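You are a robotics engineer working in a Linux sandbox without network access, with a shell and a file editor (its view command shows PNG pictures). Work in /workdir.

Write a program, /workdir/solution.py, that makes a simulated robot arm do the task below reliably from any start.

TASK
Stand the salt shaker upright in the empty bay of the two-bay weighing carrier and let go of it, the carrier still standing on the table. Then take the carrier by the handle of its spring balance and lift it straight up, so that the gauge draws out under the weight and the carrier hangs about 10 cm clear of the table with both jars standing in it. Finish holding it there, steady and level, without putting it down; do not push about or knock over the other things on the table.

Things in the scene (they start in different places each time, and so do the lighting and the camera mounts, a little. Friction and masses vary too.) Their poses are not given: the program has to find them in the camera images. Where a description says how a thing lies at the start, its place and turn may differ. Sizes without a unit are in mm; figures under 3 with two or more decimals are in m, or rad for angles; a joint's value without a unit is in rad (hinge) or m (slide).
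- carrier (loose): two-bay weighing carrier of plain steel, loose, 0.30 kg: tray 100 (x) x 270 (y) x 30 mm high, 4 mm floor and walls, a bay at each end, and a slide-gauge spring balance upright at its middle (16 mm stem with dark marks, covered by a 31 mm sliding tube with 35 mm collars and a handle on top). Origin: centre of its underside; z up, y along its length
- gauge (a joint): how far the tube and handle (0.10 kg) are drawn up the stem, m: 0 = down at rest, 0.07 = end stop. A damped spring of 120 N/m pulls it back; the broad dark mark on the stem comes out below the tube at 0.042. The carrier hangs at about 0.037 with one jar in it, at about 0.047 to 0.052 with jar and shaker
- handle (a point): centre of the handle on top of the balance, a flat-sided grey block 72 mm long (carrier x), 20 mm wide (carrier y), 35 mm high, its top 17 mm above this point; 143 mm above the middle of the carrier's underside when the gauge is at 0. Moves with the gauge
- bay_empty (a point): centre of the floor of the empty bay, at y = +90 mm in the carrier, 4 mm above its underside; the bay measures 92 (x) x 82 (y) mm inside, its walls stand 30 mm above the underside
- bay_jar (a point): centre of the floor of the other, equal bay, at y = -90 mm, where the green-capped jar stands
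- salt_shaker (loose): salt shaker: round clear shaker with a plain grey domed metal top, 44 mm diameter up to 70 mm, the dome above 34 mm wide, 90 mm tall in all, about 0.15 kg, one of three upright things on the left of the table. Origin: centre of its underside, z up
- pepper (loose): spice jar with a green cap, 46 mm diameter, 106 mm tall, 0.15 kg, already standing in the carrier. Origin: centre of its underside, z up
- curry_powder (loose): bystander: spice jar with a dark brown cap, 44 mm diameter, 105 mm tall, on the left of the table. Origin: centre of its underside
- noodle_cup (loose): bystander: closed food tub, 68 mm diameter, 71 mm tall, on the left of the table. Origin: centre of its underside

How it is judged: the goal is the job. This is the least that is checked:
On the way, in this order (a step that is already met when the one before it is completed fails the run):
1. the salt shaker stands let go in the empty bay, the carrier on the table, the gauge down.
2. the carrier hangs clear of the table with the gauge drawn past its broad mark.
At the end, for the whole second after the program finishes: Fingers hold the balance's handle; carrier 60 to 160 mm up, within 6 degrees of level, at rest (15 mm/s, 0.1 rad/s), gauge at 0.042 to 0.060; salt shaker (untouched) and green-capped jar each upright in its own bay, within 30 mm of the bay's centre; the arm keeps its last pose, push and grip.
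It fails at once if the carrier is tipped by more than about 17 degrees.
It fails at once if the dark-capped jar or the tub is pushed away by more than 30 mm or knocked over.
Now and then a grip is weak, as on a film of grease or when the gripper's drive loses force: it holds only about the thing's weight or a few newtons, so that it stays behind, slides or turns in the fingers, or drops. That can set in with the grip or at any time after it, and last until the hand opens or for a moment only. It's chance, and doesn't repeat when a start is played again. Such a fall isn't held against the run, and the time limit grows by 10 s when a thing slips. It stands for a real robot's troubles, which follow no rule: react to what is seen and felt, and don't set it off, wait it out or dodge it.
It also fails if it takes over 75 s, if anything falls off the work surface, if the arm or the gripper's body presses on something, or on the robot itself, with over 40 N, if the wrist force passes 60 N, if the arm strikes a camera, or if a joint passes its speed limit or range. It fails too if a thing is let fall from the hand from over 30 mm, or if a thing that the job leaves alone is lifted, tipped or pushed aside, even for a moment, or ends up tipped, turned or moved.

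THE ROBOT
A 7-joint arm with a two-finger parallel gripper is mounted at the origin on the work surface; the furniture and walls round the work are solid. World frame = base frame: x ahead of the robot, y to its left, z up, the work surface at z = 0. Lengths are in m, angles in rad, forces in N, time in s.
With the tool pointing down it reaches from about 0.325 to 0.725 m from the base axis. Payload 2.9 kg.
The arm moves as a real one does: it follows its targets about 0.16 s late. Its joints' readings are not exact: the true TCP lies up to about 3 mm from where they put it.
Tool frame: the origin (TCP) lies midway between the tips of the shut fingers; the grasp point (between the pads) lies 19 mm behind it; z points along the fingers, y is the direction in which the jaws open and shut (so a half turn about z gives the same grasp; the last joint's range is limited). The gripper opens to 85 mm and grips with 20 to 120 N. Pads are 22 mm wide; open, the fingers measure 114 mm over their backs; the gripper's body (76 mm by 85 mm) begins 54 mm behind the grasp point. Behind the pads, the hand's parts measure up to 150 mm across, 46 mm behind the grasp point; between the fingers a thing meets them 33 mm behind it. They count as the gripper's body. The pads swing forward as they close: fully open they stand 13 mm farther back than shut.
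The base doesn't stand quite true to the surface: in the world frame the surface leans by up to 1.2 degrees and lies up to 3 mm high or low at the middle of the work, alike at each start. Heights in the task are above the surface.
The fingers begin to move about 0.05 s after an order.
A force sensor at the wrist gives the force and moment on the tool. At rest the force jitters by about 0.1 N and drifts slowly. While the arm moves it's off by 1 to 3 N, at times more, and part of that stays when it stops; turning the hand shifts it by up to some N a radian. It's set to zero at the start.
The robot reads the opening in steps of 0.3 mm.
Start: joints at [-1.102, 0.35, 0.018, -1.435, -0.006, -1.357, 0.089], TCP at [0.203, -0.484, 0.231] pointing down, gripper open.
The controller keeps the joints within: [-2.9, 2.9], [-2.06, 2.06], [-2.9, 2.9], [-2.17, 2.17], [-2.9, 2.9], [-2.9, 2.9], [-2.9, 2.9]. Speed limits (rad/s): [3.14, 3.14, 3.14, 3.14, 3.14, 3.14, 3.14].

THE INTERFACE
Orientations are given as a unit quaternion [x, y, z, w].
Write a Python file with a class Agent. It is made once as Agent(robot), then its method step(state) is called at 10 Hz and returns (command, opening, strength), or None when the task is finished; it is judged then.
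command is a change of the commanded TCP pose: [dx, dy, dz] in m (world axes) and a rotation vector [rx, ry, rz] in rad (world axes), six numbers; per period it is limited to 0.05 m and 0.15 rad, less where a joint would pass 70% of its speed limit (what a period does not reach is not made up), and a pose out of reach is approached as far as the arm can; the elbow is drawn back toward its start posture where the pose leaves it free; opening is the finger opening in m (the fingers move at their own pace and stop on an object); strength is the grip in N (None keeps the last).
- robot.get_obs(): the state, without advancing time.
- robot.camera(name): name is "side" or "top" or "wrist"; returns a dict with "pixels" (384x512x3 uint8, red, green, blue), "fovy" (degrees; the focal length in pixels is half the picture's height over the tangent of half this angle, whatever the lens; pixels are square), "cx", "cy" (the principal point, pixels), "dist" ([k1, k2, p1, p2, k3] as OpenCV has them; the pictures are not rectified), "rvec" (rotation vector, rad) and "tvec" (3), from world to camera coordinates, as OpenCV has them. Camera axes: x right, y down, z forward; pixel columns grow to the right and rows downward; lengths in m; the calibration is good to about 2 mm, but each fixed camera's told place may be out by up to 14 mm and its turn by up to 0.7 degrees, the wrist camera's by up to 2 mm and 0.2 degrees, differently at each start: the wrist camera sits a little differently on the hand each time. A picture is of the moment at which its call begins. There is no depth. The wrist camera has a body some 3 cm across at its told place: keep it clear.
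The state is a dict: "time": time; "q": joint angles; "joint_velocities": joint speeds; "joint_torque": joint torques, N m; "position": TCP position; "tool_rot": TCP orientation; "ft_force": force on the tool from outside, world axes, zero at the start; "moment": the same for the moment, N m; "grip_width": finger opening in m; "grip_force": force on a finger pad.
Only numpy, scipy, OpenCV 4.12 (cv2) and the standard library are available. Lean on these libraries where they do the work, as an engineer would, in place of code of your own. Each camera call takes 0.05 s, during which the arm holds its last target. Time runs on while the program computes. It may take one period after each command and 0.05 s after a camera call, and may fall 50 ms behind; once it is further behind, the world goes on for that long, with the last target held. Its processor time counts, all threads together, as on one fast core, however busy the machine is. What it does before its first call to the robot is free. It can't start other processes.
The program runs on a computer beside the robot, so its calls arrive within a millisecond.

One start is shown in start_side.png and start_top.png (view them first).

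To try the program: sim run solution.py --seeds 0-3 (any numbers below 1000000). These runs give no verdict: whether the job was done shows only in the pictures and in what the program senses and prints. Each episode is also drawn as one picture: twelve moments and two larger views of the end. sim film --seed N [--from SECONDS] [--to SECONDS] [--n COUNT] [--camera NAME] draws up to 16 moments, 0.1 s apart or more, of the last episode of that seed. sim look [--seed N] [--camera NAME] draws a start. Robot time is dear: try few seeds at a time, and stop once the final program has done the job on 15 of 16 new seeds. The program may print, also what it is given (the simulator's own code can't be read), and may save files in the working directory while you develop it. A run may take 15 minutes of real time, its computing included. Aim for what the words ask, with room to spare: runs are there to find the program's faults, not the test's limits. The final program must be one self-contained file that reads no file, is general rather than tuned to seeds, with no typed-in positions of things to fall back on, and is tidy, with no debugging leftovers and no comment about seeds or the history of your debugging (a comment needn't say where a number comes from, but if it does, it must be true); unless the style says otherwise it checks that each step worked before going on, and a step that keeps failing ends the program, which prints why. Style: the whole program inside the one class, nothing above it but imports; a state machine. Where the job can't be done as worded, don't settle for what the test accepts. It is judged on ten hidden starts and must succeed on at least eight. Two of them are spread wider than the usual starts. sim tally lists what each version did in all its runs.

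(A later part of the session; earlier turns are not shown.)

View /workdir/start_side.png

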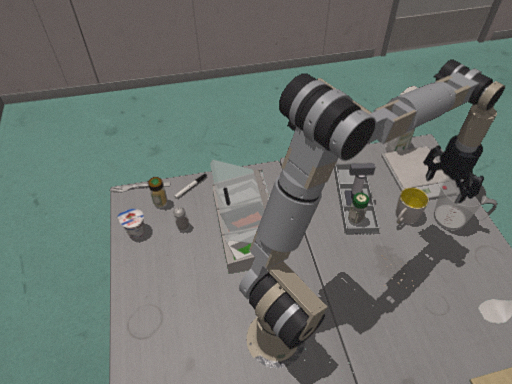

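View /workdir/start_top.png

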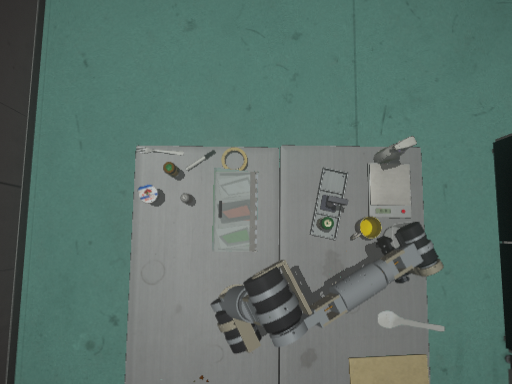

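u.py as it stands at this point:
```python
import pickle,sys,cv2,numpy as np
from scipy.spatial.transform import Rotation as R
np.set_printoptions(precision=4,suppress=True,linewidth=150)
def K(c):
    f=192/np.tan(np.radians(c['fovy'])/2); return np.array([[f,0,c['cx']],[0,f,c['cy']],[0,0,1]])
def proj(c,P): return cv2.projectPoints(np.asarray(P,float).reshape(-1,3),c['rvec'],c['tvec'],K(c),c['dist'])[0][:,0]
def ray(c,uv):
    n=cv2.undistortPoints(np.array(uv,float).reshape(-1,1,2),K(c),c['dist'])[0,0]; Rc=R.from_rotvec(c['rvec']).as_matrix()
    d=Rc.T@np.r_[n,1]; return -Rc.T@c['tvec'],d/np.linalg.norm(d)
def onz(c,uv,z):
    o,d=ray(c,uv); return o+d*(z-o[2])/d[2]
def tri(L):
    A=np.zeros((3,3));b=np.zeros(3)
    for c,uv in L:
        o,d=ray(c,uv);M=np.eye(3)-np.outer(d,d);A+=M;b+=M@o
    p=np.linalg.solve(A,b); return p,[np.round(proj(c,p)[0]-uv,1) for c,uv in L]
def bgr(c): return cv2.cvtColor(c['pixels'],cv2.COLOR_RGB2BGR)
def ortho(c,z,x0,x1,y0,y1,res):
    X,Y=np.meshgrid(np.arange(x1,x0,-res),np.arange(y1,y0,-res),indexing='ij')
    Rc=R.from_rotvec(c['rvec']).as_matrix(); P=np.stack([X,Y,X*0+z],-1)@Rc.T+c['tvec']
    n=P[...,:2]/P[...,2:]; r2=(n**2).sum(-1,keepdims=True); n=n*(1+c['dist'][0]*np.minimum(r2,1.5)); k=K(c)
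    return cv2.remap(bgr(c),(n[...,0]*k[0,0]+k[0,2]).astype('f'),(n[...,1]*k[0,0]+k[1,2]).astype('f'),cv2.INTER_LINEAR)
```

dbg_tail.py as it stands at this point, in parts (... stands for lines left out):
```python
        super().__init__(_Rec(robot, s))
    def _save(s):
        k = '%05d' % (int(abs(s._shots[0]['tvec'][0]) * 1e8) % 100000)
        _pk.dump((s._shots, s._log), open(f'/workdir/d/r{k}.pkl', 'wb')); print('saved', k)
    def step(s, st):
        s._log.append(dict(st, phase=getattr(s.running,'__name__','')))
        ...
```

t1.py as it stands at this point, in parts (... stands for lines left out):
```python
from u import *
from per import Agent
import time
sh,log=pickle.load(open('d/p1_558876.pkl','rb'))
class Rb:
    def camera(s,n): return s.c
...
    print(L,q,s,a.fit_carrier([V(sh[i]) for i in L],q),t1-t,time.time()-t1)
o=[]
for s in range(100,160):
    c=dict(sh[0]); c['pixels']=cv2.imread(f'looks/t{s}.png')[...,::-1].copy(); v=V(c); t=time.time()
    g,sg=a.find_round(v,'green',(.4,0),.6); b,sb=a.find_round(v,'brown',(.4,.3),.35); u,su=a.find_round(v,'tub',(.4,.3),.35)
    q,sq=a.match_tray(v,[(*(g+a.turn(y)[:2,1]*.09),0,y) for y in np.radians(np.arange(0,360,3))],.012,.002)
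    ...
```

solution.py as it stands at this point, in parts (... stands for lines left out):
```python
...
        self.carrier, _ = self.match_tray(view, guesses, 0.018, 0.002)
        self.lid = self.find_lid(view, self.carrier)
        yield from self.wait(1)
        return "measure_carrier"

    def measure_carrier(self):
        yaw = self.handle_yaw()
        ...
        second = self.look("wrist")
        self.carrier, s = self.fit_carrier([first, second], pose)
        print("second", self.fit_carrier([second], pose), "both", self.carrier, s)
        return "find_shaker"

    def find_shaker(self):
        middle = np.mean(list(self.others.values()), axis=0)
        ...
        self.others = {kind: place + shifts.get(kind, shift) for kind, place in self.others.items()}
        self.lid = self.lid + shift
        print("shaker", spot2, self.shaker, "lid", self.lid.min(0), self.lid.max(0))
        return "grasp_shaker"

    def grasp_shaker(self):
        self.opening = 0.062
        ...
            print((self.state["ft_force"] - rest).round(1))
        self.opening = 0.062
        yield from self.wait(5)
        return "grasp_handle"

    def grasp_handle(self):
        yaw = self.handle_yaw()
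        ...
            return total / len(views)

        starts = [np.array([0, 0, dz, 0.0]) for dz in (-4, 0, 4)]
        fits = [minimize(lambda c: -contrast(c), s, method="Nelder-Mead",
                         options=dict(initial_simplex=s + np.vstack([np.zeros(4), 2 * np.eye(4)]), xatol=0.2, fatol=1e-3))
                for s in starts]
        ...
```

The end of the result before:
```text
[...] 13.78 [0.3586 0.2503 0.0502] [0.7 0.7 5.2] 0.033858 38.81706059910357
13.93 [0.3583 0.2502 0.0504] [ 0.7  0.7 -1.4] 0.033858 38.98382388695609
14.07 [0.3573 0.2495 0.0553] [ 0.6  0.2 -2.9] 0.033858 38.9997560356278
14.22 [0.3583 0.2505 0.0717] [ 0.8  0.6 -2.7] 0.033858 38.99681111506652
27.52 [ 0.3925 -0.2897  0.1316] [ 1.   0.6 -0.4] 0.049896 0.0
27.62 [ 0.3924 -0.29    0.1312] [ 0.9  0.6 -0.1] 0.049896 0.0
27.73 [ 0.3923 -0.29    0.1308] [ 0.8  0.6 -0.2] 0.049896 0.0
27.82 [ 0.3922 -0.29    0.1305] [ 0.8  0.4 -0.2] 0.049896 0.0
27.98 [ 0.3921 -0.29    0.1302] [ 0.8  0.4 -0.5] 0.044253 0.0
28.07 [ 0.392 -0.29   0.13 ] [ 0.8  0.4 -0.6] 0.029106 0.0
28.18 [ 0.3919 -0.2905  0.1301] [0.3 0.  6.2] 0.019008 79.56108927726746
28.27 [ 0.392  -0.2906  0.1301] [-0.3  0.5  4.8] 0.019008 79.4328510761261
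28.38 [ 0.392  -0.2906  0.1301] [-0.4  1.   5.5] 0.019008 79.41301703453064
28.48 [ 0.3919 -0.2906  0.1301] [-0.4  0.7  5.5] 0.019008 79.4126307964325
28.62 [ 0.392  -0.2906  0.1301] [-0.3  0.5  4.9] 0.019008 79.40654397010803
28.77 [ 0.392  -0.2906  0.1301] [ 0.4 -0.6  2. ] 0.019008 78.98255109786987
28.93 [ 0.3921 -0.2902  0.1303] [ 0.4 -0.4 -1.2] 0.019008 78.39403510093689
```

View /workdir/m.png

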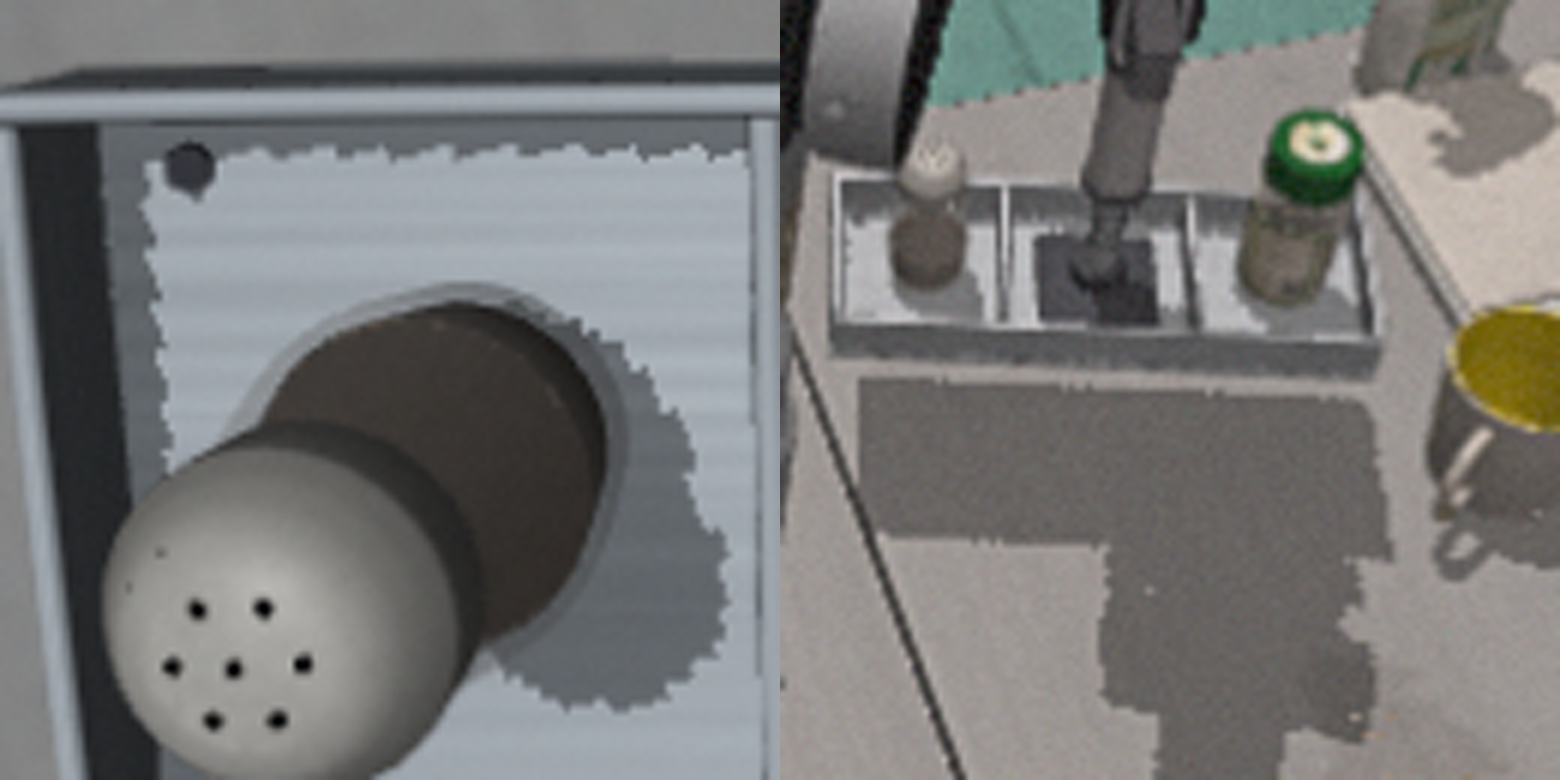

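```bash
cd /workdir; cat > solution.py <<'E'
from collections import Counter

import cv2
import numpy as np
from scipy.optimize import minimize
from scipy.spatial import cKDTree
from scipy.spatial.transform import Rotation


class Agent:
    """Stands the salt shaker in the weighing carrier, then lifts the carrier by its handle.

    A state machine: each state is a generator that yields one arm command per period and returns
    the name of the next state. Lengths are in m. The carrier's pose is (x, y, z, yaw). The hand's
    aim is (reach, bearing, z, yaw, pitch), so that long moves swing round the base.
    """

    # Sizes of things
    SHAKER_TOP = 0.089
    HOLE_RING = 0.0061      # radius of the ring of six holes round the dome's middle one
    BAY_Y = 0.090
    BAY_FLOOR = 0.004
    RIM = 0.030
    HANDLE_TOP = 0.160
    LID_EDGE = 0.170        # height of the raised edge of the box's half-open lid
    ROUND = {"green": (0.108, 0.023), "brown": (0.105, 0.022), "tub": (0.071, 0.034)}  # height, radius

    # How the job is done
    SHAKER_GRIP = 0.046     # fingertips above the shaker's underside
    HANDLE_GRIP = 0.131     # fingertips above the carrier's underside
    CRUISE = 0.260          # fingertip height at which a held shaker clears the lid
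    HANG = 0.100
    USUAL_GAUGE = 0.049
    MAX_VISITS = 5

    def __init__(self, robot):
        self.robot = robot
        self.state = robot.get_obs()
        self.opening, self.strength = 0.085, 40.0
        self.white = np.ones(3, np.float32)
        heading = Rotation.from_quat(self.state["tool_rot"]).apply([1, 0, 0])
        self.aim = self.polar(self.state["position"], np.arctan2(heading[1], heading[0]))
        self.visits = Counter()
        self.last_trouble = None
        self.running = self.survey()

    def step(self, state):
        self.state = state
        while True:
            try:
                return next(self.running), self.opening, self.strength
            except StopIteration as end:
                name = end.value
            self.visits[name] += 1
            if name == "done":
                return None
            if name == "failed" or self.visits[name] > self.MAX_VISITS:
                print(f"Giving up: {self.last_trouble}.")
                return None
            self.running = getattr(self, name)()

    def trouble(self, what, next_state):
        self.last_trouble = what
        print(f"{self.state['time']:.1f} s: {what}; next: {next_state}")
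        return next_state

    # ------------------------------------------------------------------ states

    def survey(self):
        """Find the carrier, the bystanders and the box's lid roughly, from above."""
        yield from self.wait(1)
        view = self.look("top")
        rgb = view["colour"].reshape(-1, 3)
        plain = rgb[(np.ptp(rgb, axis=1) < 0.2 * rgb.max(1)) & (rgb.min(1) > 60)]
        self.white = self.white * np.median(plain / plain[:, 1:2], axis=0)
        view = self.look("top")
        found = {kind: self.find_round(view, kind, (0.4, 0), 0.6) for kind in self.ROUND}
        for kind, (_, score) in found.items():
            if score < 0.1:
                return self.trouble(f"no {kind} top in the overhead picture", "survey")
        cap = found.pop("green")[0]
        self.bystanders = {kind: place for kind, (place, _) in found.items()}
        guesses = [(*(cap + self.turn(yaw)[:2, 1] * self.BAY_Y), 0, yaw) for yaw in np.radians(range(0, 360, 3))]
        self.carrier = self.match_tray(view, guesses, 0.018, 0.002)
        self.lid = self.find_lid(view)
        self.search_centre = np.mean(list(self.bystanders.values()), axis=0)
        self.calibrated = False
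        return "measure_carrier"

    def measure_carrier(self):
        """Fit the carrier's edges in two wrist pictures."""
        yaw = self.handle_yaw()
        yield from self.travel(np.r_[self.carrier[:2], 0.27], yaw)
        yield from self.wait(3)
        first = self.look("wrist")
        pose, _ = self.locate_carrier(first)
        yield from self.move(np.r_[pose[:2], 0.21] - 0.04 * self.turn(yaw)[:, 0], yaw)
        yield from self.wait(3)
        self.carrier, quality = self.fit_carrier([first, self.look("wrist")], pose)
        self.note("carrier", self.carrier, quality)
        if quality < 0.4:
            return self.trouble("the carrier's edges do not fit the wrist pictures", "measure_carrier")
        return "find_shaker"

    def find_shaker(self):
        """Scan for the holes in the shaker's dome, and fix their place from a second side."""
        self.opening = 0.085
        views = []
        for offset in [(-0.02, -0.01), (-0.13, -0.01), (-0.02, 0.11), (-0.02, -0.13), (0.08, -0.01)]:
            yield from self.travel(np.r_[self.search_centre + offset, 0.27], 0.9)
            yield from self.wait(3)
            views.append(self.look("wrist"))
            spot = self.find_holes(views[-1], self.SHAKER_TOP)
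            if spot is None:
                continue
            self.rays = [(views[-1]["eye"], spot)]
            yield from self.move(np.r_[spot[:2] - (0, 0.02), 0.25], 1.3)
            yield from self.wait(3)
            views.append(self.look("wrist"))
            spot = self.find_holes(views[-1], self.SHAKER_TOP, spot, 0.015)
            if spot is not None:
                self.rays.append((views[-1]["eye"], spot))
                self.shaker = self.meet(self.rays) - [0, 0, self.SHAKER_TOP]
                self.place_bystanders(views)
                self.note("shaker", self.shaker, self.bystanders, self.lid.max(0))
                return "grasp_shaker"
        return self.trouble("no standing shaker in sight", "failed")

    def grasp_shaker(self):
        """Turn the hand to where it has most room, aim once more from close by, go down and grip."""
        self.opening = 0.062
        yaw, room = self.best_yaw(self.shaker + [0, 0, self.SHAKER_GRIP], self.aim[3])
        self.note("yaw", yaw, room)
        self.search_centre = self.shaker[:2]
        yield from self.travel(self.shaker + [0, 0, 0.135], yaw, 0.22)
        yield from self.settle(0.003)
        view = self.look("wrist")
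        spot = self.find_holes(view, self.shaker[2] + self.SHAKER_TOP, self.shaker, 0.015)
        if spot is None:
            return self.trouble("the shaker is not under the hand", "find_shaker")
        self.shaker = spot - [0, 0, self.SHAKER_TOP]
        self.note("near", self.shaker)
        if (yield from self.move(self.shaker + [0, 0, self.SHAKER_GRIP], yaw, pace=0.15, watch=self.bump_watch())):
            return self.trouble("the hand met something on its way down to the shaker", "find_shaker")
        yield from self.settle(0.002)
        yield from self.close(40)
        if not 0.028 < self.held_width < 0.048:
            yield from self.release(0.062)
            return self.trouble("the fingers did not shut on the shaker", "find_shaker")
        self.drop = self.state["position"][2] - self.shaker[2]
        self.mark_holes(spot)
        return "raise_shaker"

    def raise_shaker(self):
        """Lift the shaker a little and see that it has come along."""
        yield from self.move(self.position() + [0, 0, 0.012], self.aim[3])
        yield from self.wait(2)
        slip = self.shaker_watch()
        self.note("raised", self.sunk, self.held_width, self.state["grip_width"], self.state["grip_force"])
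        return self.trouble(slip, "return_shaker") if slip else "carry_shaker"

    def carry_shaker(self):
        """Carry the shaker over the box to the bay. If it slips, make for the nearer place to stand it."""
        bay = self.in_carrier([0, self.BAY_Y, self.BAY_FLOOR])
        above = bay + [0, 0, self.drop + 0.010]
        yaw, room = self.best_yaw(above, self.aim[3])
        self.note("yaw", yaw, room)
        start, reported = self.position()[:2], []

        def watch():
            slip = self.shaker_watch()
            if slip and not reported:
                reported.append(self.trouble(slip, "stand it down at the nearer end"))
            gone, to_go = (np.linalg.norm(self.position()[:2] - end) for end in (start, bay[:2]))
            turn_back = gone < 0.3 * to_go
            too_low = to_go < 0.005 and self.aim[2] < above[2] + self.sunk + 0.03
            return slip if turn_back or too_low or self.empty_handed() else None

        yield from self.travel(above, yaw, watch=watch)
        if self.empty_handed():
            return self.trouble("the shaker fell from the fingers", "seek_dropped")
        if np.linalg.norm(self.position()[:2] - bay[:2]) > 0.01:
            return "return_shaker"
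        yield from self.stand_down(bay)
        return "check_load"

    def return_shaker(self):
        """Stand a slipping shaker back where it was taken from, to grip it anew."""
        if np.linalg.norm(self.position()[:2] - self.shaker[:2]) > 0.003:
            yield from self.move(np.r_[self.shaker[:2], self.aim[2]], self.pick_yaw)
        yield from self.stand_down(self.shaker)
        return "find_shaker"

    def seek_dropped(self):
        self.search_centre = self.state["position"][:2]
        yield from self.wait(5)
        self.look("top")
        self.look("side")
        return "find_shaker"

    def check_load(self):
        """From over the handle, measure the carrier again and see that both jars stand in their bays."""
        yield from self.travel(self.in_carrier([0, 0, 0.20]), self.handle_yaw(), 0.205)
        self.opening = 0.05
        yield from self.settle(0.003)
        view = self.look("wrist")
        pose, quality = self.locate_carrier(view)
        self.note("refit", pose, quality)
        if quality < 0.4:
            return self.trouble("the carrier's edges do not fit the wrist picture", "check_load")
        moved = np.linalg.norm(pose[:2] - self.position()[:2])
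        self.carrier = pose
        if moved > 0.015:
            return self.trouble("the carrier has shifted", "check_load")
        if not self.jar_in_bay(view, pose):
            return self.trouble("the green-capped jar is not standing in its bay", "check_load")
        self.holes = self.shaker_in_bay(view, pose)
        if self.holes is None:
            return self.trouble("the shaker is not standing in the bay", "seek_dropped")
        return "grasp_handle"

    def grasp_handle(self):
        """Go down round the handle's flat sides and grip."""
        grip = self.in_carrier([0, 0, self.HANDLE_GRIP])
        if (yield from self.move(grip, self.handle_yaw(), pace=0.15, watch=self.bump_watch())):
            return self.trouble("the hand met something on its way down to the handle", "check_load")
        yield from self.settle(0.0015)
        self.unloaded = self.state["ft_force"][2]
        yield from self.close(80)
        if not 0.016 < self.held_width < 0.024:
            yield from self.release(0.05)
            return self.trouble("the fingers did not shut on the handle", "check_load")
        self.mark_holes(self.holes)
        return "lift_carrier"

    def lift_carrier(self):
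        """Draw the gauge out and lift straight up."""
        goal = self.position() + [0, 0, self.HANG + self.USUAL_GAUGE]
        slip = yield from self.move(goal, self.aim[3], pace=0.13, watch=self.carrier_watch)
        return self.trouble(slip, "lower_carrier") if slip else "hold_carrier"

    def hold_carrier(self):
        """See that the carrier hangs still, level, high enough and with both jars in it."""
        sunk = []
        while len(sunk) < 5 or np.ptp(sunk[-4:]) > 0.001:
            yield from self.wait(1)
            slip = self.carrier_watch()
            sunk.append(self.sunk)
            if slip or len(sunk) > 15:
                return self.trouble(slip or "the carrier does not come to rest", "lower_carrier")
        view, hand = self.look("wrist"), self.state["position"]
        height = hand[2] - self.HANDLE_GRIP - self.sunk
        pose, quality = self.fit_carrier([view], np.r_[hand[:2], height, self.carrier[3]])
        lean = np.degrees(np.linalg.norm(pose[:2] - hand[:2]) / (hand[2] - pose[2]))
        weight = self.unloaded - self.state["ft_force"][2]
        clear = pose[2] - self.carrier[2]
        gauge = hand[2] - self.HANDLE_GRIP - pose[2]
        summary = f"{clear * 1e3:.0f} mm up, gauge {gauge:.3f}, leaning {lean:.1f} degrees, {weight:.1f} N"
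        if quality < 0.35 or abs(clear - self.HANG) > 0.025 or lean > 4 or weight < 4.5 or not 0.040 < gauge < 0.060:
            return self.trouble(f"the carrier hangs badly: {summary}", "lower_carrier")
        if self.shaker_in_bay(view, pose) is None or not self.jar_in_bay(view, pose):
            return self.trouble("a jar is out of place in the hanging carrier", "lower_carrier")
        print(f"Done: the carrier hangs {summary}.")
        return "done"

    def lower_carrier(self):
        """Put a slipping carrier back on the table and let go, to grip it anew."""
        if not self.empty_handed():
            slipped = max(self.sunk - 0.045, 0)
            low = np.r_[self.position()[:2], self.carrier[2] + self.HANDLE_GRIP + slipped + 0.006]
            if low[2] < self.aim[2]:
                yield from self.move(low, self.aim[3], pace=0.3,
                                     watch=lambda: self.empty_handed() or self.state["ft_force"][2] > self.unloaded + 5)
                yield from self.wait(2)
        yield from self.release(0.05)
        return "check_load"

    # ------------------------------------------------------------------ gripping and watching the grip

    def close(self, strength):
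        self.opening, self.strength = 0.0, strength
        yield from self.wait(2)
        for _ in range(15):
            self.held_width = self.state["grip_width"]
            yield from self.wait(1)
            if abs(self.held_width - self.state["grip_width"]) < 0.0004:
                break
        self.pick_yaw = self.aim[3]

    def release(self, opening):
        self.opening = opening
        for _ in range(15):
            yield from self.wait(1)
            if self.state["grip_width"] > opening - 0.003:
                break

    def stand_down(self, floor):
        """Lower the held shaker until the wrist feels the floor, and let go."""
        above = floor + [0, 0, self.drop + max(self.sunk, 0) + 0.010]
        if np.linalg.norm(above - self.position()) > 0.004:
            yield from self.move(above, self.aim[3], watch=self.empty_handed)
        yield from self.wait(3)
        hanging = self.state["ft_force"][2]
        for _ in range(20):
            if self.empty_handed() or self.state["ft_force"][2] > hanging + 2:
                break
            yield self.toward(self.aim - [0, 0, 0.0012, 0, 0])
        self.note("touch", self.state["position"][2] - floor[2] - self.drop, self.state["ft_force"][2] - hanging, self.sunk)
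        yield self.toward(self.aim + [0, 0, 0.002, 0, 0])
        yield from self.release(0.062)

    def empty_handed(self):
        return self.state["grip_width"] < 0.6 * self.held_width

    def bump_watch(self):
        free = self.state["ft_force"].copy()
        return lambda: np.linalg.norm(self.state["ft_force"] - free) > 8

    def mark_holes(self, expected):
        """Note where the shaker's holes lie in the hand's frame."""
        seen = self.find_holes(self.look("wrist"), expected[2], expected, 0.01)
        self.note("mark", seen is not None)
        self.mark = self.in_hand(expected if seen is None else seen)
        self.sunk = 0.0

    def track_holes(self):
        """Update how far the holes have sunk, along the fingers, since they were marked."""
        view = self.look("wrist")
        expected = self.state["position"] + Rotation.from_quat(self.state["tool_rot"]).apply(self.mark + [0, 0, self.sunk])
        seen = self.find_holes(view, expected[2], expected, 0.02)
        if seen is not None:
            eye = self.in_hand(view["eye"])
            ray = self.in_hand(seen) - eye
            self.sunk = np.linalg.lstsq(np.c_[[0, 0, 1], -ray], eye - self.mark, rcond=None)[0][0]
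        self.trace(seen is not None)

    def grip_fault(self):
        if self.empty_handed():
            return "has left the fingers"
        if abs(self.state["grip_width"] - self.held_width) > 0.003:
            return "has shifted between the fingers"
        if self.state["grip_force"] < 0.4 * self.strength:
            return "is held with too little force"
        return None

    def shaker_watch(self):
        self.track_holes()
        fault = self.grip_fault() or (abs(self.sunk) > 0.003 and "is sliding in the fingers")
        return fault and f"the shaker {fault}"

    def carrier_watch(self):
        self.track_holes()
        fault = self.grip_fault() or (self.sunk > 0.060 and "is sliding in the fingers")
        return fault and f"the handle {fault}"

    # ------------------------------------------------------------------ planning

    @staticmethod
    def turn(yaw):
        return Rotation.from_rotvec([0, 0, yaw]).as_matrix()

    def in_carrier(self, point, pose=None):
        pose = self.carrier if pose is None else pose
        return pose[:3] + self.turn(pose[3]) @ point

    def in_hand(self, point):
        return Rotation.from_quat(self.state["tool_rot"]).inv().apply(point - self.state["position"])

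    def handle_yaw(self):
        """Of the two ways to grip the handle, the one nearer the middle of the last joint's range."""
        bearing = np.arctan2(self.carrier[1], self.carrier[0])
        return bearing + (self.carrier[3] - bearing + np.pi / 2) % np.pi - np.pi / 2

    def obstacles(self):
        """What the hand must keep clear of, as upright columns (x, y, radius, top)."""
        columns = [(*place, self.ROUND[kind][1] + 0.002, self.ROUND[kind][0]) for kind, place in self.bystanders.items()]
        columns += [(*self.in_carrier([x, 0, 0])[:2], 0.011, self.HANDLE_TOP) for x in np.linspace(-0.028, 0.028, 7)]
        columns += [(*self.carrier[:2], 0.018, 0.126), (*self.in_carrier([0, -self.BAY_Y, 0])[:2], 0.035, 0.11)]
        for a, b in zip(self.lid, np.roll(self.lid, 1, axis=0)):
            edge = np.linspace(a, b, int(np.linalg.norm(a - b) / 0.012) + 2)
            columns += [(*place, 0, self.LID_EDGE + 0.01) for place in edge]
        return np.array(columns)

    def hand_points(self):
        """Points on the outside of the hand, opened for the shaker, and of its camera, in the tool frame."""
        finger, knuckle = 0.046, 0.069
        sections = [(0.011, finger, 0), (0.014, finger, 0.03), (0.018, (finger + knuckle) / 2, 0.042),
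                    (0.02, knuckle, 0.055), (0.02, knuckle, 0.085), (0.038, 0.043, 0.073), (0.038, 0.043, 0.15)]
        points = [(i * x, j * y, -back) for x, y, back in sections for i in (-1, 0, 1) for j in (-1, -0.5, 0, 0.5, 1)
                  if abs(j) == 1 or (abs(i) == 1 and back > 0.05)]
        points += [(0.074 + 0.017 * i, -0.026 + 0.017 * j, -0.126) for i in (-1, 0, 1) for j in (-1, 0, 1)]
        return np.array(points)

    def best_yaw(self, place, preferred):
        """The yaw that leaves the hand most room at a place, and that room."""
        columns, hand = self.obstacles(), self.hand_points()
        columns = columns[np.linalg.norm(columns[:, :2] - place[:2], axis=1) < 0.2]
        options = []
        for yaw in np.arctan2(place[1], place[0]) + np.radians(range(-145, 146, 5)):
            points = place + self.attitude(yaw, 0).apply(hand)
            beside = np.linalg.norm(points[:, None, :2] - columns[:, :2], axis=2) - columns[:, 2]
            above = points[:, 2:] - columns[:, 3]
            room = np.min(np.where(above > 0, np.hypot(np.maximum(beside, 0), above), beside), initial=0.025)
            # Tall clutter stands beyond the arm's reach, so the camera should not stick out there.
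            overhang = max(np.linalg.norm(points[:, :2], axis=1).max() - 0.70, 0)
            options.append((room - 0.002 * abs(yaw - preferred) - overhang, yaw, room))
        return max(options)[1:]

    # ------------------------------------------------------------------ motion

    @staticmethod
    def polar(place, yaw, pitch=0.0):
        return np.array([np.clip(np.hypot(*place[:2]), 0.31, 0.73), np.arctan2(place[1], place[0]), place[2], yaw, pitch])

    @staticmethod
    def attitude(yaw, pitch):
        return Rotation.from_euler("ZYX", [yaw, pitch, np.pi])

    def position(self):
        reach, bearing, height = self.aim[:3]
        return np.array([reach * np.cos(bearing), reach * np.sin(bearing), height])

    def toward(self, aim):
        """The command that takes the hand from its present aim to a new one."""
        place, attitude = self.position(), self.attitude(*self.aim[3:])
        self.aim = aim
        return np.r_[self.position() - place, (self.attitude(*aim[3:]) * attitude.inv()).as_rotvec()]

    def follow(self, waypoints, pace, watch):
        """Minimum-jerk legs that overlap a little. Stops early with whatever `watch` reports."""
        changes = np.diff([self.aim, *waypoints], axis=0)
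        changes = changes[np.abs(changes).max(1) > 1e-4]
        if not len(changes):
            return None
        reach = max(self.aim[0], waypoints[-1][0])
        lengths = np.linalg.norm(changes[:, :3] * [1, reach, 1], axis=1)
        turns = np.linalg.norm(changes[:, 3:], axis=1)
        spans = np.max([1.875 * lengths / pace, 1.875 * turns / 1.35, 0.4 + 1.6 * np.sqrt(lengths)], axis=0)
        starts = np.r_[0, np.cumsum(spans[:-1] - 0.3)]
        origin = self.aim
        for time in np.arange(0.1, starts[-1] + spans[-1] + 0.1, 0.1):
            u = np.clip((time - starts) / spans, 0, 1)
            yield self.toward(origin + (u ** 3 * (10 - 15 * u + 6 * u ** 2)) @ changes)
            report = watch and watch()
            if report:
                return report
        return None

    def move(self, place, yaw, pitch=0.0, pace=0.48, watch=None):
        return (yield from self.follow([self.polar(place, yaw, pitch)], pace, watch))

    def travel(self, place, yaw, height=CRUISE, watch=None):
        """Up, across at no less than a safe height, and down."""
        goal = self.polar(place, yaw)
        up, over = self.aim.copy(), goal.copy()
        up[2], over[2] = max(up[2], height), max(over[2], height)
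        return (yield from self.follow([up, over, goal], 0.48, watch))

    def wait(self, periods):
        for _ in range(periods):
            yield np.zeros(6)

    def settle(self, tolerance):
        """Let the arm catch up, and trim away what is left between its pose and the aim."""
        yield from self.wait(4)
        for _ in range(3):
            error = self.position() - self.state["position"]
            twist = (self.attitude(*self.aim[3:]) * Rotation.from_quat(self.state["tool_rot"]).inv()).as_rotvec()
            if np.linalg.norm(error) < tolerance and np.linalg.norm(twist) < 0.01:
                return
            yield 0.6 * np.r_[error, twist]
            yield from self.wait(3)

    # ------------------------------------------------------------------ camera geometry

    def look(self, name):
        shot = self.robot.camera(name)
        pixels = np.float32(shot["pixels"])
        focal = len(pixels) / 2 / np.tan(np.radians(shot["fovy"]) / 2)
        rot = Rotation.from_rotvec(np.ravel(shot["rvec"])).as_matrix()
        return dict(shot, rot=rot, eye=-rot.T @ np.ravel(shot["tvec"]),
                    K=np.array([[focal, 0, shot["cx"]], [0, focal, shot["cy"]], [0, 0, 1]]),
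                    colour=pixels / self.white + 3, grey=np.log(cv2.cvtColor(pixels, cv2.COLOR_RGB2GRAY) + 15))

    @staticmethod
    def project(view, points):
        return cv2.projectPoints(points, view["rvec"], view["tvec"], view["K"], view["dist"])[0][:, 0]

    @staticmethod
    def on_plane(view, pixels, z):
        flat = cv2.undistortPoints(np.float64(pixels).reshape(-1, 1, 2), view["K"], view["dist"])[:, 0]
        rays = np.c_[flat, np.ones(len(flat))] @ view["rot"]
        return view["eye"] + rays * (z - view["eye"][2]) / rays[:, 2:]

    def plan_view(self, view, layer, centre, yaw, half, step):
        """A layer of a picture, resampled on the level plane through `centre`: columns along `yaw`."""
        nx, ny = np.round(np.divide(half, step)).astype(int)
        axes = self.turn(yaw)[:, :2] * step
        to_camera = view["rot"] @ np.c_[axes, centre - axes @ [nx, ny] - view["eye"]]
        maps = cv2.initUndistortRectifyMap(view["K"], view["dist"], np.linalg.inv(to_camera), np.eye(3),
                                           (2 * nx + 1, 2 * ny + 1), cv2.CV_32FC1)
        return cv2.remap(view[layer], *maps, cv2.INTER_LINEAR, borderMode=cv2.BORDER_REPLICATE)

    def meet(self, rays):
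        """Where lines of sight to the shaker's top cross, drawn gently toward its expected height."""
        rows, values = [[0, 0, 0.2]], [0.2 * (self.carrier[2] + self.SHAKER_TOP)]
        for eye, point in rays:
            along = (point - eye) / np.linalg.norm(point - eye)
            across = np.eye(3) - np.outer(along, along)
            rows, values = np.vstack([rows, across]), np.r_[values, across @ eye]
        return np.linalg.lstsq(rows, values, rcond=None)[0]

    # ------------------------------------------------------------------ finding things

    def find_round(self, view, kind, near, span, lift=0.0):
        """Place and score of the best match to a jar's cap or the tub's lid, by its colours."""
        height, radius = self.ROUND[kind]
        step = 0.002
        centre = np.r_[near[:2], height + lift]
        r, g, b = cv2.split(self.plan_view(view, "colour", centre, 0, (span, span), step))
        n = int(radius / step) + 4
        rho = np.hypot(*np.mgrid[-n:n + 1, -n:n + 1]) * step

        def share(mask, inner, outer):
            ring = np.float32((rho >= inner) & (rho <= outer))
            return np.abs(cv2.filter2D(np.float32(mask), -1, ring / ring.sum(), borderType=cv2.BORDER_CONSTANT))

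        green = (g > 1.4 * r) & (g > 1.25 * b)
        if kind == "green":
            score = share(green, 0.015, radius) * share((r > b) & ~green, 0, 0.012) ** 0.5
        elif kind == "brown":
            score = share((r > 1.15 * g) & (g > 1.5 * b), 0.014, radius) * share(green, 0, 0.009) ** 0.5
        else:
            red = (r > 1.3 * g) & (g < 1.3 * b)
            printed = red | (b > 1.3 * r) | (g > 1.25 * np.median(g))
            score = share(printed, 0, radius) - share(printed, radius + step, np.inf) / 2
            score *= np.minimum(share(b > 1.6 * r, 0, radius) / 0.04, 1) * np.minimum(share(red, 0, radius) / 0.03, 1)
        _, best, _, at = cv2.minMaxLoc(cv2.GaussianBlur(score, (0, 0), 1))
        return centre[:2] + (np.array(at) - len(score) // 2) * step, best

    def find_lid(self, view):
        """Outline of the box's lid: the largest patch on the table that has a green tint."""
        r, g, _ = cv2.split(cv2.GaussianBlur(view["colour"], (0, 0), 1))
        tint = np.log(g / r)
        tinted = np.uint8(tint > np.median(tint[np.abs(tint) < 0.1]) + 0.015)
        tinted = cv2.erode(cv2.morphologyEx(tinted, cv2.MORPH_OPEN, np.ones((7, 7))), np.ones((3, 3)))
        best, best_area = np.empty((0, 2)), 0.02
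        for contour in cv2.findContours(tinted, cv2.RETR_LIST, cv2.CHAIN_APPROX_SIMPLE)[0]:
            hull = np.float32(self.on_plane(view, cv2.convexHull(contour), self.LID_EDGE)[:, :2])
            area = cv2.contourArea(hull)
            if best_area < area < 0.08 and cv2.pointPolygonTest(hull, tuple(self.carrier[:2]), True) < -0.03:
                best, best_area = hull, area
        return best

    def place_bystanders(self, views):
        """Correct the overhead camera's places for the bystanders, and the lid with them, from wrist pictures."""
        shifts = {}
        for kind, place in self.bystanders.items():
            seen, score = max((self.find_round(view, kind, place, 0.075) for view in views), key=lambda f: f[1])
            if score > 0.55:
                shifts[kind] = seen - place
        if shifts:
            common = np.mean(list(shifts.values()), axis=0)
            self.bystanders = {kind: place + shifts.get(kind, common) for kind, place in self.bystanders.items()}
            self.lid = self.lid + common
        self.note("shifts", shifts)

    def carrier_edges(self):
        """Points along the carrier's rim and handle top in its own frame, and the direction across each edge."""
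        lines = [((x, -0.133), (x, 0.133), self.RIM) for x in (-0.050, -0.046, 0.046, 0.050)]
        lines += [((-0.046, s * y), (0.046, s * y), self.RIM) for y in (0.045, 0.049, 0.131, 0.135) for s in (-1, 1)]
        lines += [((x, -0.008), (x, 0.008), self.HANDLE_TOP - 0.002) for x in (-0.036, 0.036)]
        lines += [((-0.033, y), (0.033, y), self.HANDLE_TOP - 0.002) for y in (-0.010, 0.010)]
        points, across = [], []
        for a, b, z in lines:
            xy = np.linspace(a, b, int(np.hypot(*np.subtract(a, b)) / 0.004) + 1)
            points.append(np.c_[xy, np.full(len(xy), z)])
            across.append(np.tile([a[0] == b[0], a[1] == b[1], 0.0], (len(xy), 1)))
        return np.vstack(points), np.vstack(across)

    def match_tray(self, view, guesses, reach, step):
        """The carrier's pose, by sliding a stencil of its rim up to `reach` from each guessed pose."""
        points, across = self.carrier_edges()
        rim = points[:, 2] == self.RIM
        half = np.array([0.056, 0.14])
        n = np.round(half / step).astype(int)
        stencil = np.zeros((2 * n[1] + 1, 2 * n[0] + 1, 2), np.float32)
        cols, rows = (np.round(points[rim, :2] / step).astype(int) + n).T
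        stencil[rows, cols] = across[rim, :2]
        found = []
        for x, y, z, yaw in guesses:
            flat = self.plan_view(view, "grey", np.array([x, y, z + self.RIM]), yaw, half + reach, step)
            slope = np.minimum(np.sqrt(np.abs(np.dstack([cv2.Sobel(flat, -1, 1, 0), cv2.Sobel(flat, -1, 0, 1)]))), 1)
            score = cv2.matchTemplate(slope - slope[..., ::-1] / 2, stencil, cv2.TM_CCORR)
            _, best, _, at = cv2.minMaxLoc(score)
            shift = self.turn(yaw)[:2, :2] @ (np.array(at) - np.array(score.shape[::-1]) // 2) * step
            found.append((best, x + shift[0], y + shift[1], z, yaw))
        return np.array(max(found)[1:])

    def fit_carrier(self, views, pose):
        """The pose near `pose` with most contrast across the carrier's edges, and that contrast (0 to 1)."""
        points, across = self.carrier_edges()
        sides = np.vstack([points + 0.0008 * across, points - 0.0008 * across])
        unit = np.array([0.001, 0.001, 0.001, 0.008])

        def cost(change):
            x, y, z, yaw = pose + change * unit
            world = sides @ self.turn(yaw).T + [x, y, z]
            contrast = []
            for view in views:
                at = np.float32(self.project(view, world)).reshape(2, -1, 2)
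                grey = cv2.remap(view["grey"], at, None, cv2.INTER_LINEAR, borderMode=cv2.BORDER_REPLICATE)
                contrast.append(np.tanh(np.abs(grey[0] - grey[1]) / 0.15))
            return -np.mean(contrast)

        simplexes = [np.vstack([np.zeros(4), 2 * np.eye(4)]) + [0, 0, dz, 0] for dz in (-4, 0, 4)]
        best = min((minimize(cost, s[0], method="Nelder-Mead", options=dict(initial_simplex=s, xatol=0.2, fatol=1e-3))
                    for s in simplexes), key=lambda fit: fit.fun)
        return pose + best.x * unit, -best.fun

    def locate_carrier(self, view):
        guesses = self.carrier + np.outer(np.linspace(-0.2, 0.2, 21), [0, 0, 0, 1])
        return self.fit_carrier([view], self.match_tray(view, guesses, 0.045, 0.0015))

    def find_holes(self, view, z, near=None, within=np.inf):
        """The middle of the dome's seven holes, taken to be at height z, or None."""
        size = max(0.7, 0.0006 * view["K"][0, 0] / (view["eye"][2] - z))
        smooth = cv2.GaussianBlur(view["grey"], (0, 0), size)
        xx, xy, yy = (cv2.Sobel(smooth, -1, 2 - k, k, scale=size ** 2 / 4) for k in range(3))
        dark = np.maximum((xx + yy) / 2 - 1.5 * np.hypot((xx - yy) / 2, xy), 0)  # high on spots, nil on edges
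        strongest = cv2.dilate(dark, np.ones((int(20 * size) | 1,) * 2))
        rows, cols = np.nonzero((dark == cv2.dilate(dark, np.ones((3, 3)))) & (dark > np.maximum(0.012, 0.25 * strongest)))
        if len(rows) < 7:
            return None
        ramp = np.float32([[-1, 0, 1]] * 3)
        total, right, down = (cv2.filter2D(dark, -1, k)[rows, cols] for k in (np.ones((3, 3)), ramp, ramp.T))
        pixels = np.c_[cols + right / total, rows + down / total]
        middles, spots = self.on_plane(view, pixels, z), self.on_plane(view, pixels, z - 0.001)
        neighbours = cKDTree(spots).query(spots, k=7)[1][:, 1:]
        arms = (spots[neighbours] - middles[:, None])[..., :2] @ [1, 1j]
        radius = np.median(np.abs(arms), axis=1, keepdims=True)
        heading = np.angle(np.exp(6j * np.angle(arms)).sum(1, keepdims=True)) / 6
        hexagon = radius * np.exp(1j * (heading + np.arange(6) * np.pi / 3))
        miss = np.sort(np.abs(hexagon[:, :, None] - arms[:, None]).min(2), axis=1)
        error = miss[:, :5].mean(1) + np.abs(radius[:, 0] - self.HOLE_RING) / 3
        if near is not None:
            error[np.linalg.norm(middles[:, :2] - near[:2], axis=1) > within] = np.inf
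        self.err = np.sort(error)[:2] * 1e3
        return middles[error.argmin()] if error.min() < 0.0008 else None

    def shaker_in_bay(self, view, pose):
        top = self.in_carrier([0, self.BAY_Y, self.BAY_FLOOR + self.SHAKER_TOP], pose)
        spot = self.find_holes(view, top[2], top, 0.028)
        self.note("in bay", None if spot is None else self.turn(pose[3]).T @ (spot - top), self.err)
        return spot

    def jar_in_bay(self, view, pose):
        bay = self.in_carrier([0, -self.BAY_Y, 0], pose)
        cap, score = self.find_round(view, "green", bay, 0.05, pose[2])
        self.note("jar", self.turn(pose[3]).T[:2, :2] @ (cap - bay[:2]), score)
        return score > 0.25 and np.linalg.norm(cap - bay[:2]) < 0.03

    def note(self, *a): pass
    def trace(self, seen): pass
E
cat >> dbg_tail.py <<'E'
    def note(s, *a): print(f"  [{s.state['time']:.1f}]", *a)
    def trace(s, seen): s._log[-1].update(sunk=s.sunk, seen=seen)
E
cat > t3.py <<'E'
from u import *
from solution import Agent
class Rb:
    def camera(s,n): return s.c
    def get_obs(s): return log[0]
def V(c): a.robot.c=c; return a.look('x')
for k in sys.argv[1:]:
  sh,log=pickle.load(open(f'd/r{k}.pkl','rb')); a=Agent(Rb())
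  for i,c in enumerate(sh):
    if c['name']!='wrist' or (i>12 and i%3): continue
    st=c['st']; Rt=R.from_quat(st['tool_rot']).as_matrix(); v=V(c)
    z=st['position'][2]+.043 if c['phase']=='carry' else max(.09,st['position'][2]-.131+.093-.05)
    s=a.find_holes(v,z)
    print(i,c['phase'],None if s is None else (Rt.T@(s-st['position'])*1e3).round(1),a.err.round(2))
sh,log=pickle.load(open('d/p1_558876.pkl','rb'))
for i in range(2,12): print(i,a.find_holes(V(sh[i]),.089),a.err)
for s in range(100,160):
    c=dict(sh[0]); c['pixels']=cv2.imread(f'looks/t{s}.png')[...,::-1].copy(); a=Agent(Rb()); a.robot.c=c
    g=a.survey(); 
    try:
        while 1: next(g)
    except StopIteration as e: pass
    v=V(c); print(s,a.white.round(2),[round(a.find_round(v,k,(.4,0),.6)[1],2) for k in a.ROUND],np.ptp(a.lid,axis=0),*a.bystanders.values(),a.carrier)
E
python3 t3.py 99532 81429
```

```text
2 measure_carrier None [0.87 1.1 ]
3 measure_carrier None [0.94 1.17]
4 find_shaker [-109.3  -77.7   87.8] [0.61 0.81]
5 find_shaker [ 31.8 -10.2  88. ] [0.59 1.2 ]
6 grasp_shaker [-1.5  1.  39.5] [0.09 1.02]
7 grasp_shaker [ -1.8   1.3 -39.9] [0.17 1.33]
8 grasp_shaker [ -1.3   0.6 -39.9] [0.14 1.3 ]
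9 carry [  1.   -0.2 -43. ] [0.19 1.53]
10 carry [  1.   -0.2 -43. ] [0.19 1.35]
11 carry [  1.   -0.2 -43. ] [0.21 1.7 ]
12 carry [  1.   -0.2 -43. ] [0.2  1.62]
15 carry [  1.   -0.2 -43. ] [0.19 1.3 ]
18 carry [  1.   -0.2 -43. ] [0.18 1.34]
21 carry [  1.   -0.2 -43. ] [0.17 1.45]
24 carry [  1.   -0.2 -43. ] [0.16 1.49]
27 carry [  1.   -0.2 -43. ] [0.17 1.69]
30 carry [  1.   -0.2 -43. ] [0.17 1.86]
33 carry [  1.   -0.2 -43. ] [0.19 1.65]
36 carry [  1.2  -0.2 -43. ] [0.24 2.01]
39 carry [  1.2  -0.2 -43. ] [0.23 1.59]
42 carry [  1.2  -0.2 -43. ] [0.24 1.79]
45 grasp_handle [ 10.4 -84.8  88. ] [0.25 1.25]
48 lift [  3.1 -91.9  40. ] [0.1  1.17]
51 lift [  3.7 -91.   41.5] [0.15 1.33]
54 lift [  3.7 -91.   48.2] [0.1  1.37]
57 lift [  3.7 -90.8  61.3] [0.14 1.08]
60 lift [  3.5 -90.8  79.5] [0.08 1.14]
63 lift [  3.9 -90.5  88. ] [0.06 1.24]
66 lift [  3.8 -90.6  88. ] [0.08 0.9 ]
69 lift [  3.8 -90.6  88. ] [0.07 1.06]
72 lift [  3.8 -90.6  88. ] [0.08 1.39]
75 lift [  3.8 -90.5  88. ] [0.08 0.96]
78 lift [  3.8 -90.6  88. ] [0.1  1.18]
81 lift [  3.8 -90.6  88. ] [0.09 1.41]
84 lift [  3.8 -90.6  88. ] [0.08 1.24]
87 lift [  3.8 -90.5  88. ] [0.09 1.3 ]
90 lift [  3.8 -90.6  88. ] [0.07 1.19]
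2 measure_carrier None [0.94 1.04]
3 measure_carrier [65.6 73.5 87.9] [0.76 1.23]
4 find_shaker None [0.88 1.5 ]
5 find_shaker [33.4 -9.4 88. ] [0.64 1.48]
6 grasp_shaker [-1.3  1.3 40.3] [0.12 1.29]
7 grasp_shaker [ -1.2   0.2 -41.7] [0.2  1.41]
8 grasp_shaker [ -1.2   0.2 -41.6] [0.2  1.44]
9 carry [ -0.2  -0.1 -43. ] [0.21 0.85]
10 carry [ -0.2  -0.2 -43. ] [0.19 1.38]
11 carry [ -0.2  -0.2 -43. ] [0.2  1.43]
12 carry [ -0.2  -0.2 -43. ] [0.19 1.52]
15 carry [ -0.2  -0.2 -43. ] [0.2  1.49]
18 carry [ -0.2  -0.2 -43. ] [0.18 1.72]
21 carry [ -0.2  -0.1 -43. ] [0.19 1.75]
24 carry [ -0.2  -0.1 -43. ] [0.19 1.96]
27 carry [ -0.2  -0.1 -43. ] [0.23 1.6 ]
30 carry [  0.1  -0.2 -43. ] [0.33 1.98]
33 carry [  0.1  -0.2 -43. ] [0.31 1.63]
36 carry [ -0.2  -0.2 -43. ] [0.25 1.79]
39 carry [  0.1  -0.2 -43. ] [0.3  1.55]
42 grasp_handle [  2.9 -92.   40.4] [0.12 1.21]
45 lift [  3.  -93.3  40.3] [0.14 1.65]
48 lift [  3.  -93.3  43.1] [0.15 1.14]
51 lift [  3.1 -93.3  52.3] [0.18 1.55]
54 lift [  2.8 -93.1  66.9] [0.18 1.3 ]
57 lift [  2.6 -93.3  86.6] [0.1  1.29]
60 lift [  3.2 -92.8  88. ] [0.1 1.2]
63 lift [  3.2 -92.9  88. ] [0.1  1.28]
66 lift [  3.1 -92.9  88. ] [0.1  1.47]
69 lift [  3.1 -92.8  88. ] [0.09 1.24]
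72 lift [  3.1 -92.7  88. ] [0.11 1.13]
75 lift [  3.1 -92.7  88. ] [0.14 1.35]
78 lift [  3.  -92.7  88. ] [0.16 1.24]
81 lift [  3.  -92.7  88. ] [0.17 1.28]
84 lift [  3.  -92.7  88. ] [0.16 0.95]
87 lift [  3.  -92.7  87.9] [0.16 1.25]
2 None [1.5789 1.6212]
3 None [1.3269 1.4474]
4 [ 0.3603 -0.0768  0.089 ] [0.7115 1.0571]
5 None [0.986  1.3966]
6 [0.4262 0.152  0.089 ] [0.0991 1.3658]
7 [0.4243 0.1519 0.089 ] [0.5196 1.5816]
8 None [1.2364 1.428 ]
9 None [0.8996 1.3897]
10 None [1.0644 1.4068]
11 [0.4284 0.151  0.089 ] [0.1802 0.824 ]
100 [1.01 1.   0.97] [0.6, 0.27, 0.7] [0.2925 0.1345] [0.438 0.18 ] [0.496 0.296] [ 0.3861 -0.3088  0.      0.4712]
101 [1.01 1.   1.  ] [0.76, 0.65, 0.74] [0.2882 0.1342] [0.414 0.356] [0.43  0.168] [ 0.4542 -0.3134  0.      0.4712]
102 [0.99 1.   1.01] [0.68, 0.45, 0.78] [0.2905 0.1258] [0.45  0.176] [0.538 0.23 ] [ 0.3628 -0.293   0.      6.0214]
103 [0.98 1.   1.  ] [0.75, 0.67, 0.8] [0.2867 0.1306] [0.486 0.288] [0.408 0.182] [ 0.4759 -0.3183  0.      2.618 ]
104 [0.99 1.   1.  ] [0.81, 0.63, 0.71] [0.301  0.1315] [0.492 0.362] [0.412 0.308] [ 0.558 -0.292  0.     0.   ]
105 [0.99 1.   0.99] [0.78, 0.66, 0.69] [0.2892 0.1258] [0.496 0.208] [0.454 0.354] [ 0.5113 -0.3282  0.      0.4712]
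106 [0.99 1.   0.99] [0.76, 0.67, 0.73] [0.2967 0.1377] [0.418 0.41 ] [0.412 0.204] [ 0.4401 -0.3318  0.      1.1519]
107 [0.99 1.   1.  ] [0.74, 0.65, 0.78] [0.2909 0.1314] [0.372 0.314] [0.482 0.254] [ 0.3687 -0.2968  0.      5.969 ]
108 [0.97 1.   0.99] [0.76, 0.67, 0.75] [0.296  0.1377] [0.446 0.324] [0.428 0.178] [ 0.4552 -0.3484  0.      3.4558]
109 [0.99 1.   1.  ] [0.78, 0.66, 0.73] [0.2956 0.1383] [0.402 0.37 ] [0.522 0.258] [ 0.4165 -0.3471  0.      5.236 ]
110 [0.99 1.   0.97] [0.8, 0.68, 0.67] [0.1346 0.2814] [0.414 0.196] [0.532 0.288] [ 0.4395 -0.3006  0.      5.1836]
111 [1.02 1.   0.95] [0.77, 0.7, 0.69] [0.2973 0.1303] [0.432 0.136] [0.424 0.302] [ 0.4068 -0.3423  0.      1.885 ]
112 [1.01 1.   0.99] [0.8, 0.65, 0.74] [0.296  0.1277] [0.496 0.256] [0.426 0.15 ] [ 0.3868 -0.276   0.      5.969 ]
113 [0.99 1.   1.01] [0.66, 0.47, 0.74] [0.2893 0.1342] [0.442 0.156] [0.476 0.326] [ 0.4741 -0.3139  0.      3.0892]
114 [1.   1.   0.99] [0.52, 0.69, 0.61] [0.2971 0.1378] [0.452 0.202] [0.54  0.288] [ 0.4127 -0.2984  0.      1.2043]
115 [0.98 1.   1.01] [0.66, 0.52, 0.79] [0.2968 0.134 ] [0.404 0.164] [0.51  0.232] [ 0.46   -0.3344  0.      4.5029]
116 [1.   1.   0.98] [0.42, 0.46, 0.74] [0.3    0.1412] [0.436 0.208] [0.54  0.282] [ 0.4159 -0.2654  0.      3.2987]
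117 [0.99 1.   0.99] [0.76, 0.67, 0.43] [0.2891 0.1345] [0.502 0.258] [0.31  0.244] [ 0.4471 -0.3464  0.      6.2308]
118 [1. 1. 1.] [0.77, 0.68, 0.74] [0.2891 0.1308] [0.458 0.16 ] [0.528 0.248] [ 0.3825 -0.2791  0.      0.2618]
119 [0.98 1.   1.01] [0.74, 0.6, 0.77] [0.2924 0.1279] [0.5   0.268] [0.38  0.362] [ 0.4534 -0.2524  0.      0.1571]
120 [0.98 1.   1.01] [0.53, 0.66, 0.74] [0.2905 0.1271] [0.454 0.37 ] [0.38  0.258] [ 0.4265 -0.2517  0.      3.6128]
121 [0.98 1.   1.01] [0.69, 0.41, 0.73] [0.2883 0.1273] [0.404 0.328] [0.274 0.206] [ 0.4013 -0.3281  0.      1.4137]
122 [0.99 1.   0.99] [0.58, 0.26, 0.69] [0.2984 0.1297] [0.464 0.206] [0.536 0.272] [ 0.4773 -0.2534  0.      4.8171]
123 [1.01 1.   0.98] [0.82, 0.64, 0.7] [0.294  0.1311] [0.41  0.332] [0.336 0.254] [ 0.5154 -0.3195  0.      6.0737]
124 [1.   1.   0.99] [0.79, 0.64, 0.73] [0.2873 0.1285] [0.39  0.326] [0.442 0.142] [ 0.4252 -0.3581  0.      5.4454]
125 [1.01 1.   0.96] [0.5, 0.38, 0.73] [0.2937 0.1346] [0.45  0.278] [0.552 0.246] [ 0.4882 -0.3506  0.      3.4034]
126 [0.99 1.   0.99] [0.79, 0.67, 0.7] [0.2961 0.1301] [0.402 0.194] [0.428 0.382] [ 0.4476 -0.2973  0.      1.8326]
127 [0.98 1.   1.  ] [0.69, 0.54, 0.73] [0.2935 0.1311] [0.456 0.368] [0.412 0.164] [ 0.458  -0.306   0.      4.7124]
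128 [0.99 1.   1.  ] [0.78, 0.65, 0.72] [0.2978 0.1281] [0.54  0.268] [0.46  0.184] [ 0.5073 -0.2802  0.      6.2308]
129 [1.01 1.   0.99] [0.78, 0.69, 0.73] [0.2932 0.1376] [0.502 0.276] [0.434 0.164] [ 0.3288 -0.306   0.      4.66  ]
130 [0.97 1.   1.01] [0.77, 0.69, 0.76] [0.2906 0.1267] [0.474 0.206] [0.434 0.392] [ 0.5193 -0.2711  0.      6.0214]
131 [1.   1.   0.99] [0.77, 0.66, 0.73] [0.2925 0.1348] [0.466 0.352] [0.526 0.226] [ 0.42   -0.2884  0.      4.5029]
132 [1.02 1.   0.98] [0.77, 0.66, 0.68] [0.2937 0.1379] [0.46  0.172] [0.53  0.296] [ 0.4314 -0.2217  0.      1.7279]
133 [1.01 1.   0.99] [0.73, 0.38, 0.72] [0.2969 0.1338] [0.414 0.384] [0.386 0.192] [ 0.4432 -0.3357  0.      3.8746]
134 [1.02 1.   0.96] [0.8, 0.67, 0.71] [0.2991 0.1334] [0.442 0.142] [0.466 0.242] [ 0.4411 -0.3423  0.      0.0524]
135 [1.03 1.   0.94] [0.67, 0.47, 0.71] [0.2904 0.1346] [0.504 0.288] [0.468 0.154] [ 0.4911 -0.316   0.      3.7699]
136 [0.99 1.   0.99] [0.74, 0.65, 0.78] [0.289  0.1377] [0.486 0.356] [0.532 0.248] [ 0.4173 -0.3058  0.      0.7854]
137 [0.99 1.   0.98] [0.68, 0.67, 0.76] [0.2935 0.1292] [0.436 0.366] [0.544 0.248] [ 0.4096 -0.3629  0.      4.5553]
138 [1. 1. 1.] [0.64, 0.17, 0.63] [0.2996 0.1308] [0.498 0.25 ] [0.444 0.36 ] [ 0.4979 -0.2608  0.      6.1785]
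139 [0.99 1.   1.  ] [0.8, 0.46, 0.72] [0.2998 0.138 ] [0.408 0.184] [0.48  0.248] [ 0.3953 -0.3949  0.      4.3982]
140 [0.97 1.   1.01] [0.79, 0.66, 0.68] [0.2976 0.1342] [0.392 0.19 ] [0.516 0.304] [ 0.5324 -0.2202  0.      0.1571]
141 [1.02 1.   0.94] [0.8, 0.68, 0.71] [0.2988 0.1343] [0.51  0.292] [0.374 0.35 ] [ 0.3919 -0.2473  0.      0.2618]
142 [1.01 1.   0.97] [0.65, 0.53, 0.73] [0.2966 0.1341] [0.436 0.36 ] [0.516 0.272] [ 0.438  -0.2769  0.      1.2566]
143 [0.99 1.   0.98] [0.67, 0.46, 0.7] [0.2904 0.1274] [0.464 0.184] [0.532 0.248] [ 0.4316 -0.2664  0.      2.5133]
144 [1.   1.   0.98] [0.59, 0.38, 0.75] [0.297  0.1273] [0.528 0.27 ] [0.452 0.33 ] [ 0.3735 -0.2911  0.      5.0265]
145 [1. 1. 1.] [0.67, 0.66, 0.75] [0.2963 0.1343] [0.454 0.22 ] [0.464 0.328] [ 0.3967 -0.3017  0.      3.4558]
146 [0.99 1.   1.  ] [0.73, 0.38, 0.7] [0.2854 0.1244] [0.38  0.148] [0.506 0.266] [ 0.4587 -0.3432  0.      0.9948]
147 [1.02 1.   0.98] [0.7, 0.69, 0.72] [0.2955 0.129 ] [0.42  0.398] [0.426 0.194] [ 0.4186 -0.2841  0.      3.194 ]
148 [1. 1. 1.] [0.81, 0.64, 0.76] [0.2893 0.1365] [0.414 0.332] [0.526 0.264] [ 0.4558 -0.3643  0.      1.2566]
149 [0.98 1.   0.99] [0.77, 0.63, 0.69] [0.2898 0.1377] [0.408 0.39 ] [0.532 0.274] [ 0.3523 -0.3494  0.      0.8901]
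150 [0.99 1.   1.  ] [0.69, 0.7, 0.72] [0.2933 0.1273] [0.414 0.178] [0.508 0.268] [ 0.4177 -0.3057  0.      2.5656]
Traceback (most recent call last):
  File "/workdir/t3.py", line 23, in <module>
    v=V(c); print(s,a.white.round(2),[round(a.find_round(v,k,(.4,0),.6)[1],2) for k in a.ROUND],np.ptp(a.lid,axis=0),*a.bystanders.values(),a.carrier)
                                                                                                ~~~~~~^^^^^^^^^^^^^^
ValueError: zero-size array to reduction operation maximum which has no identity
```

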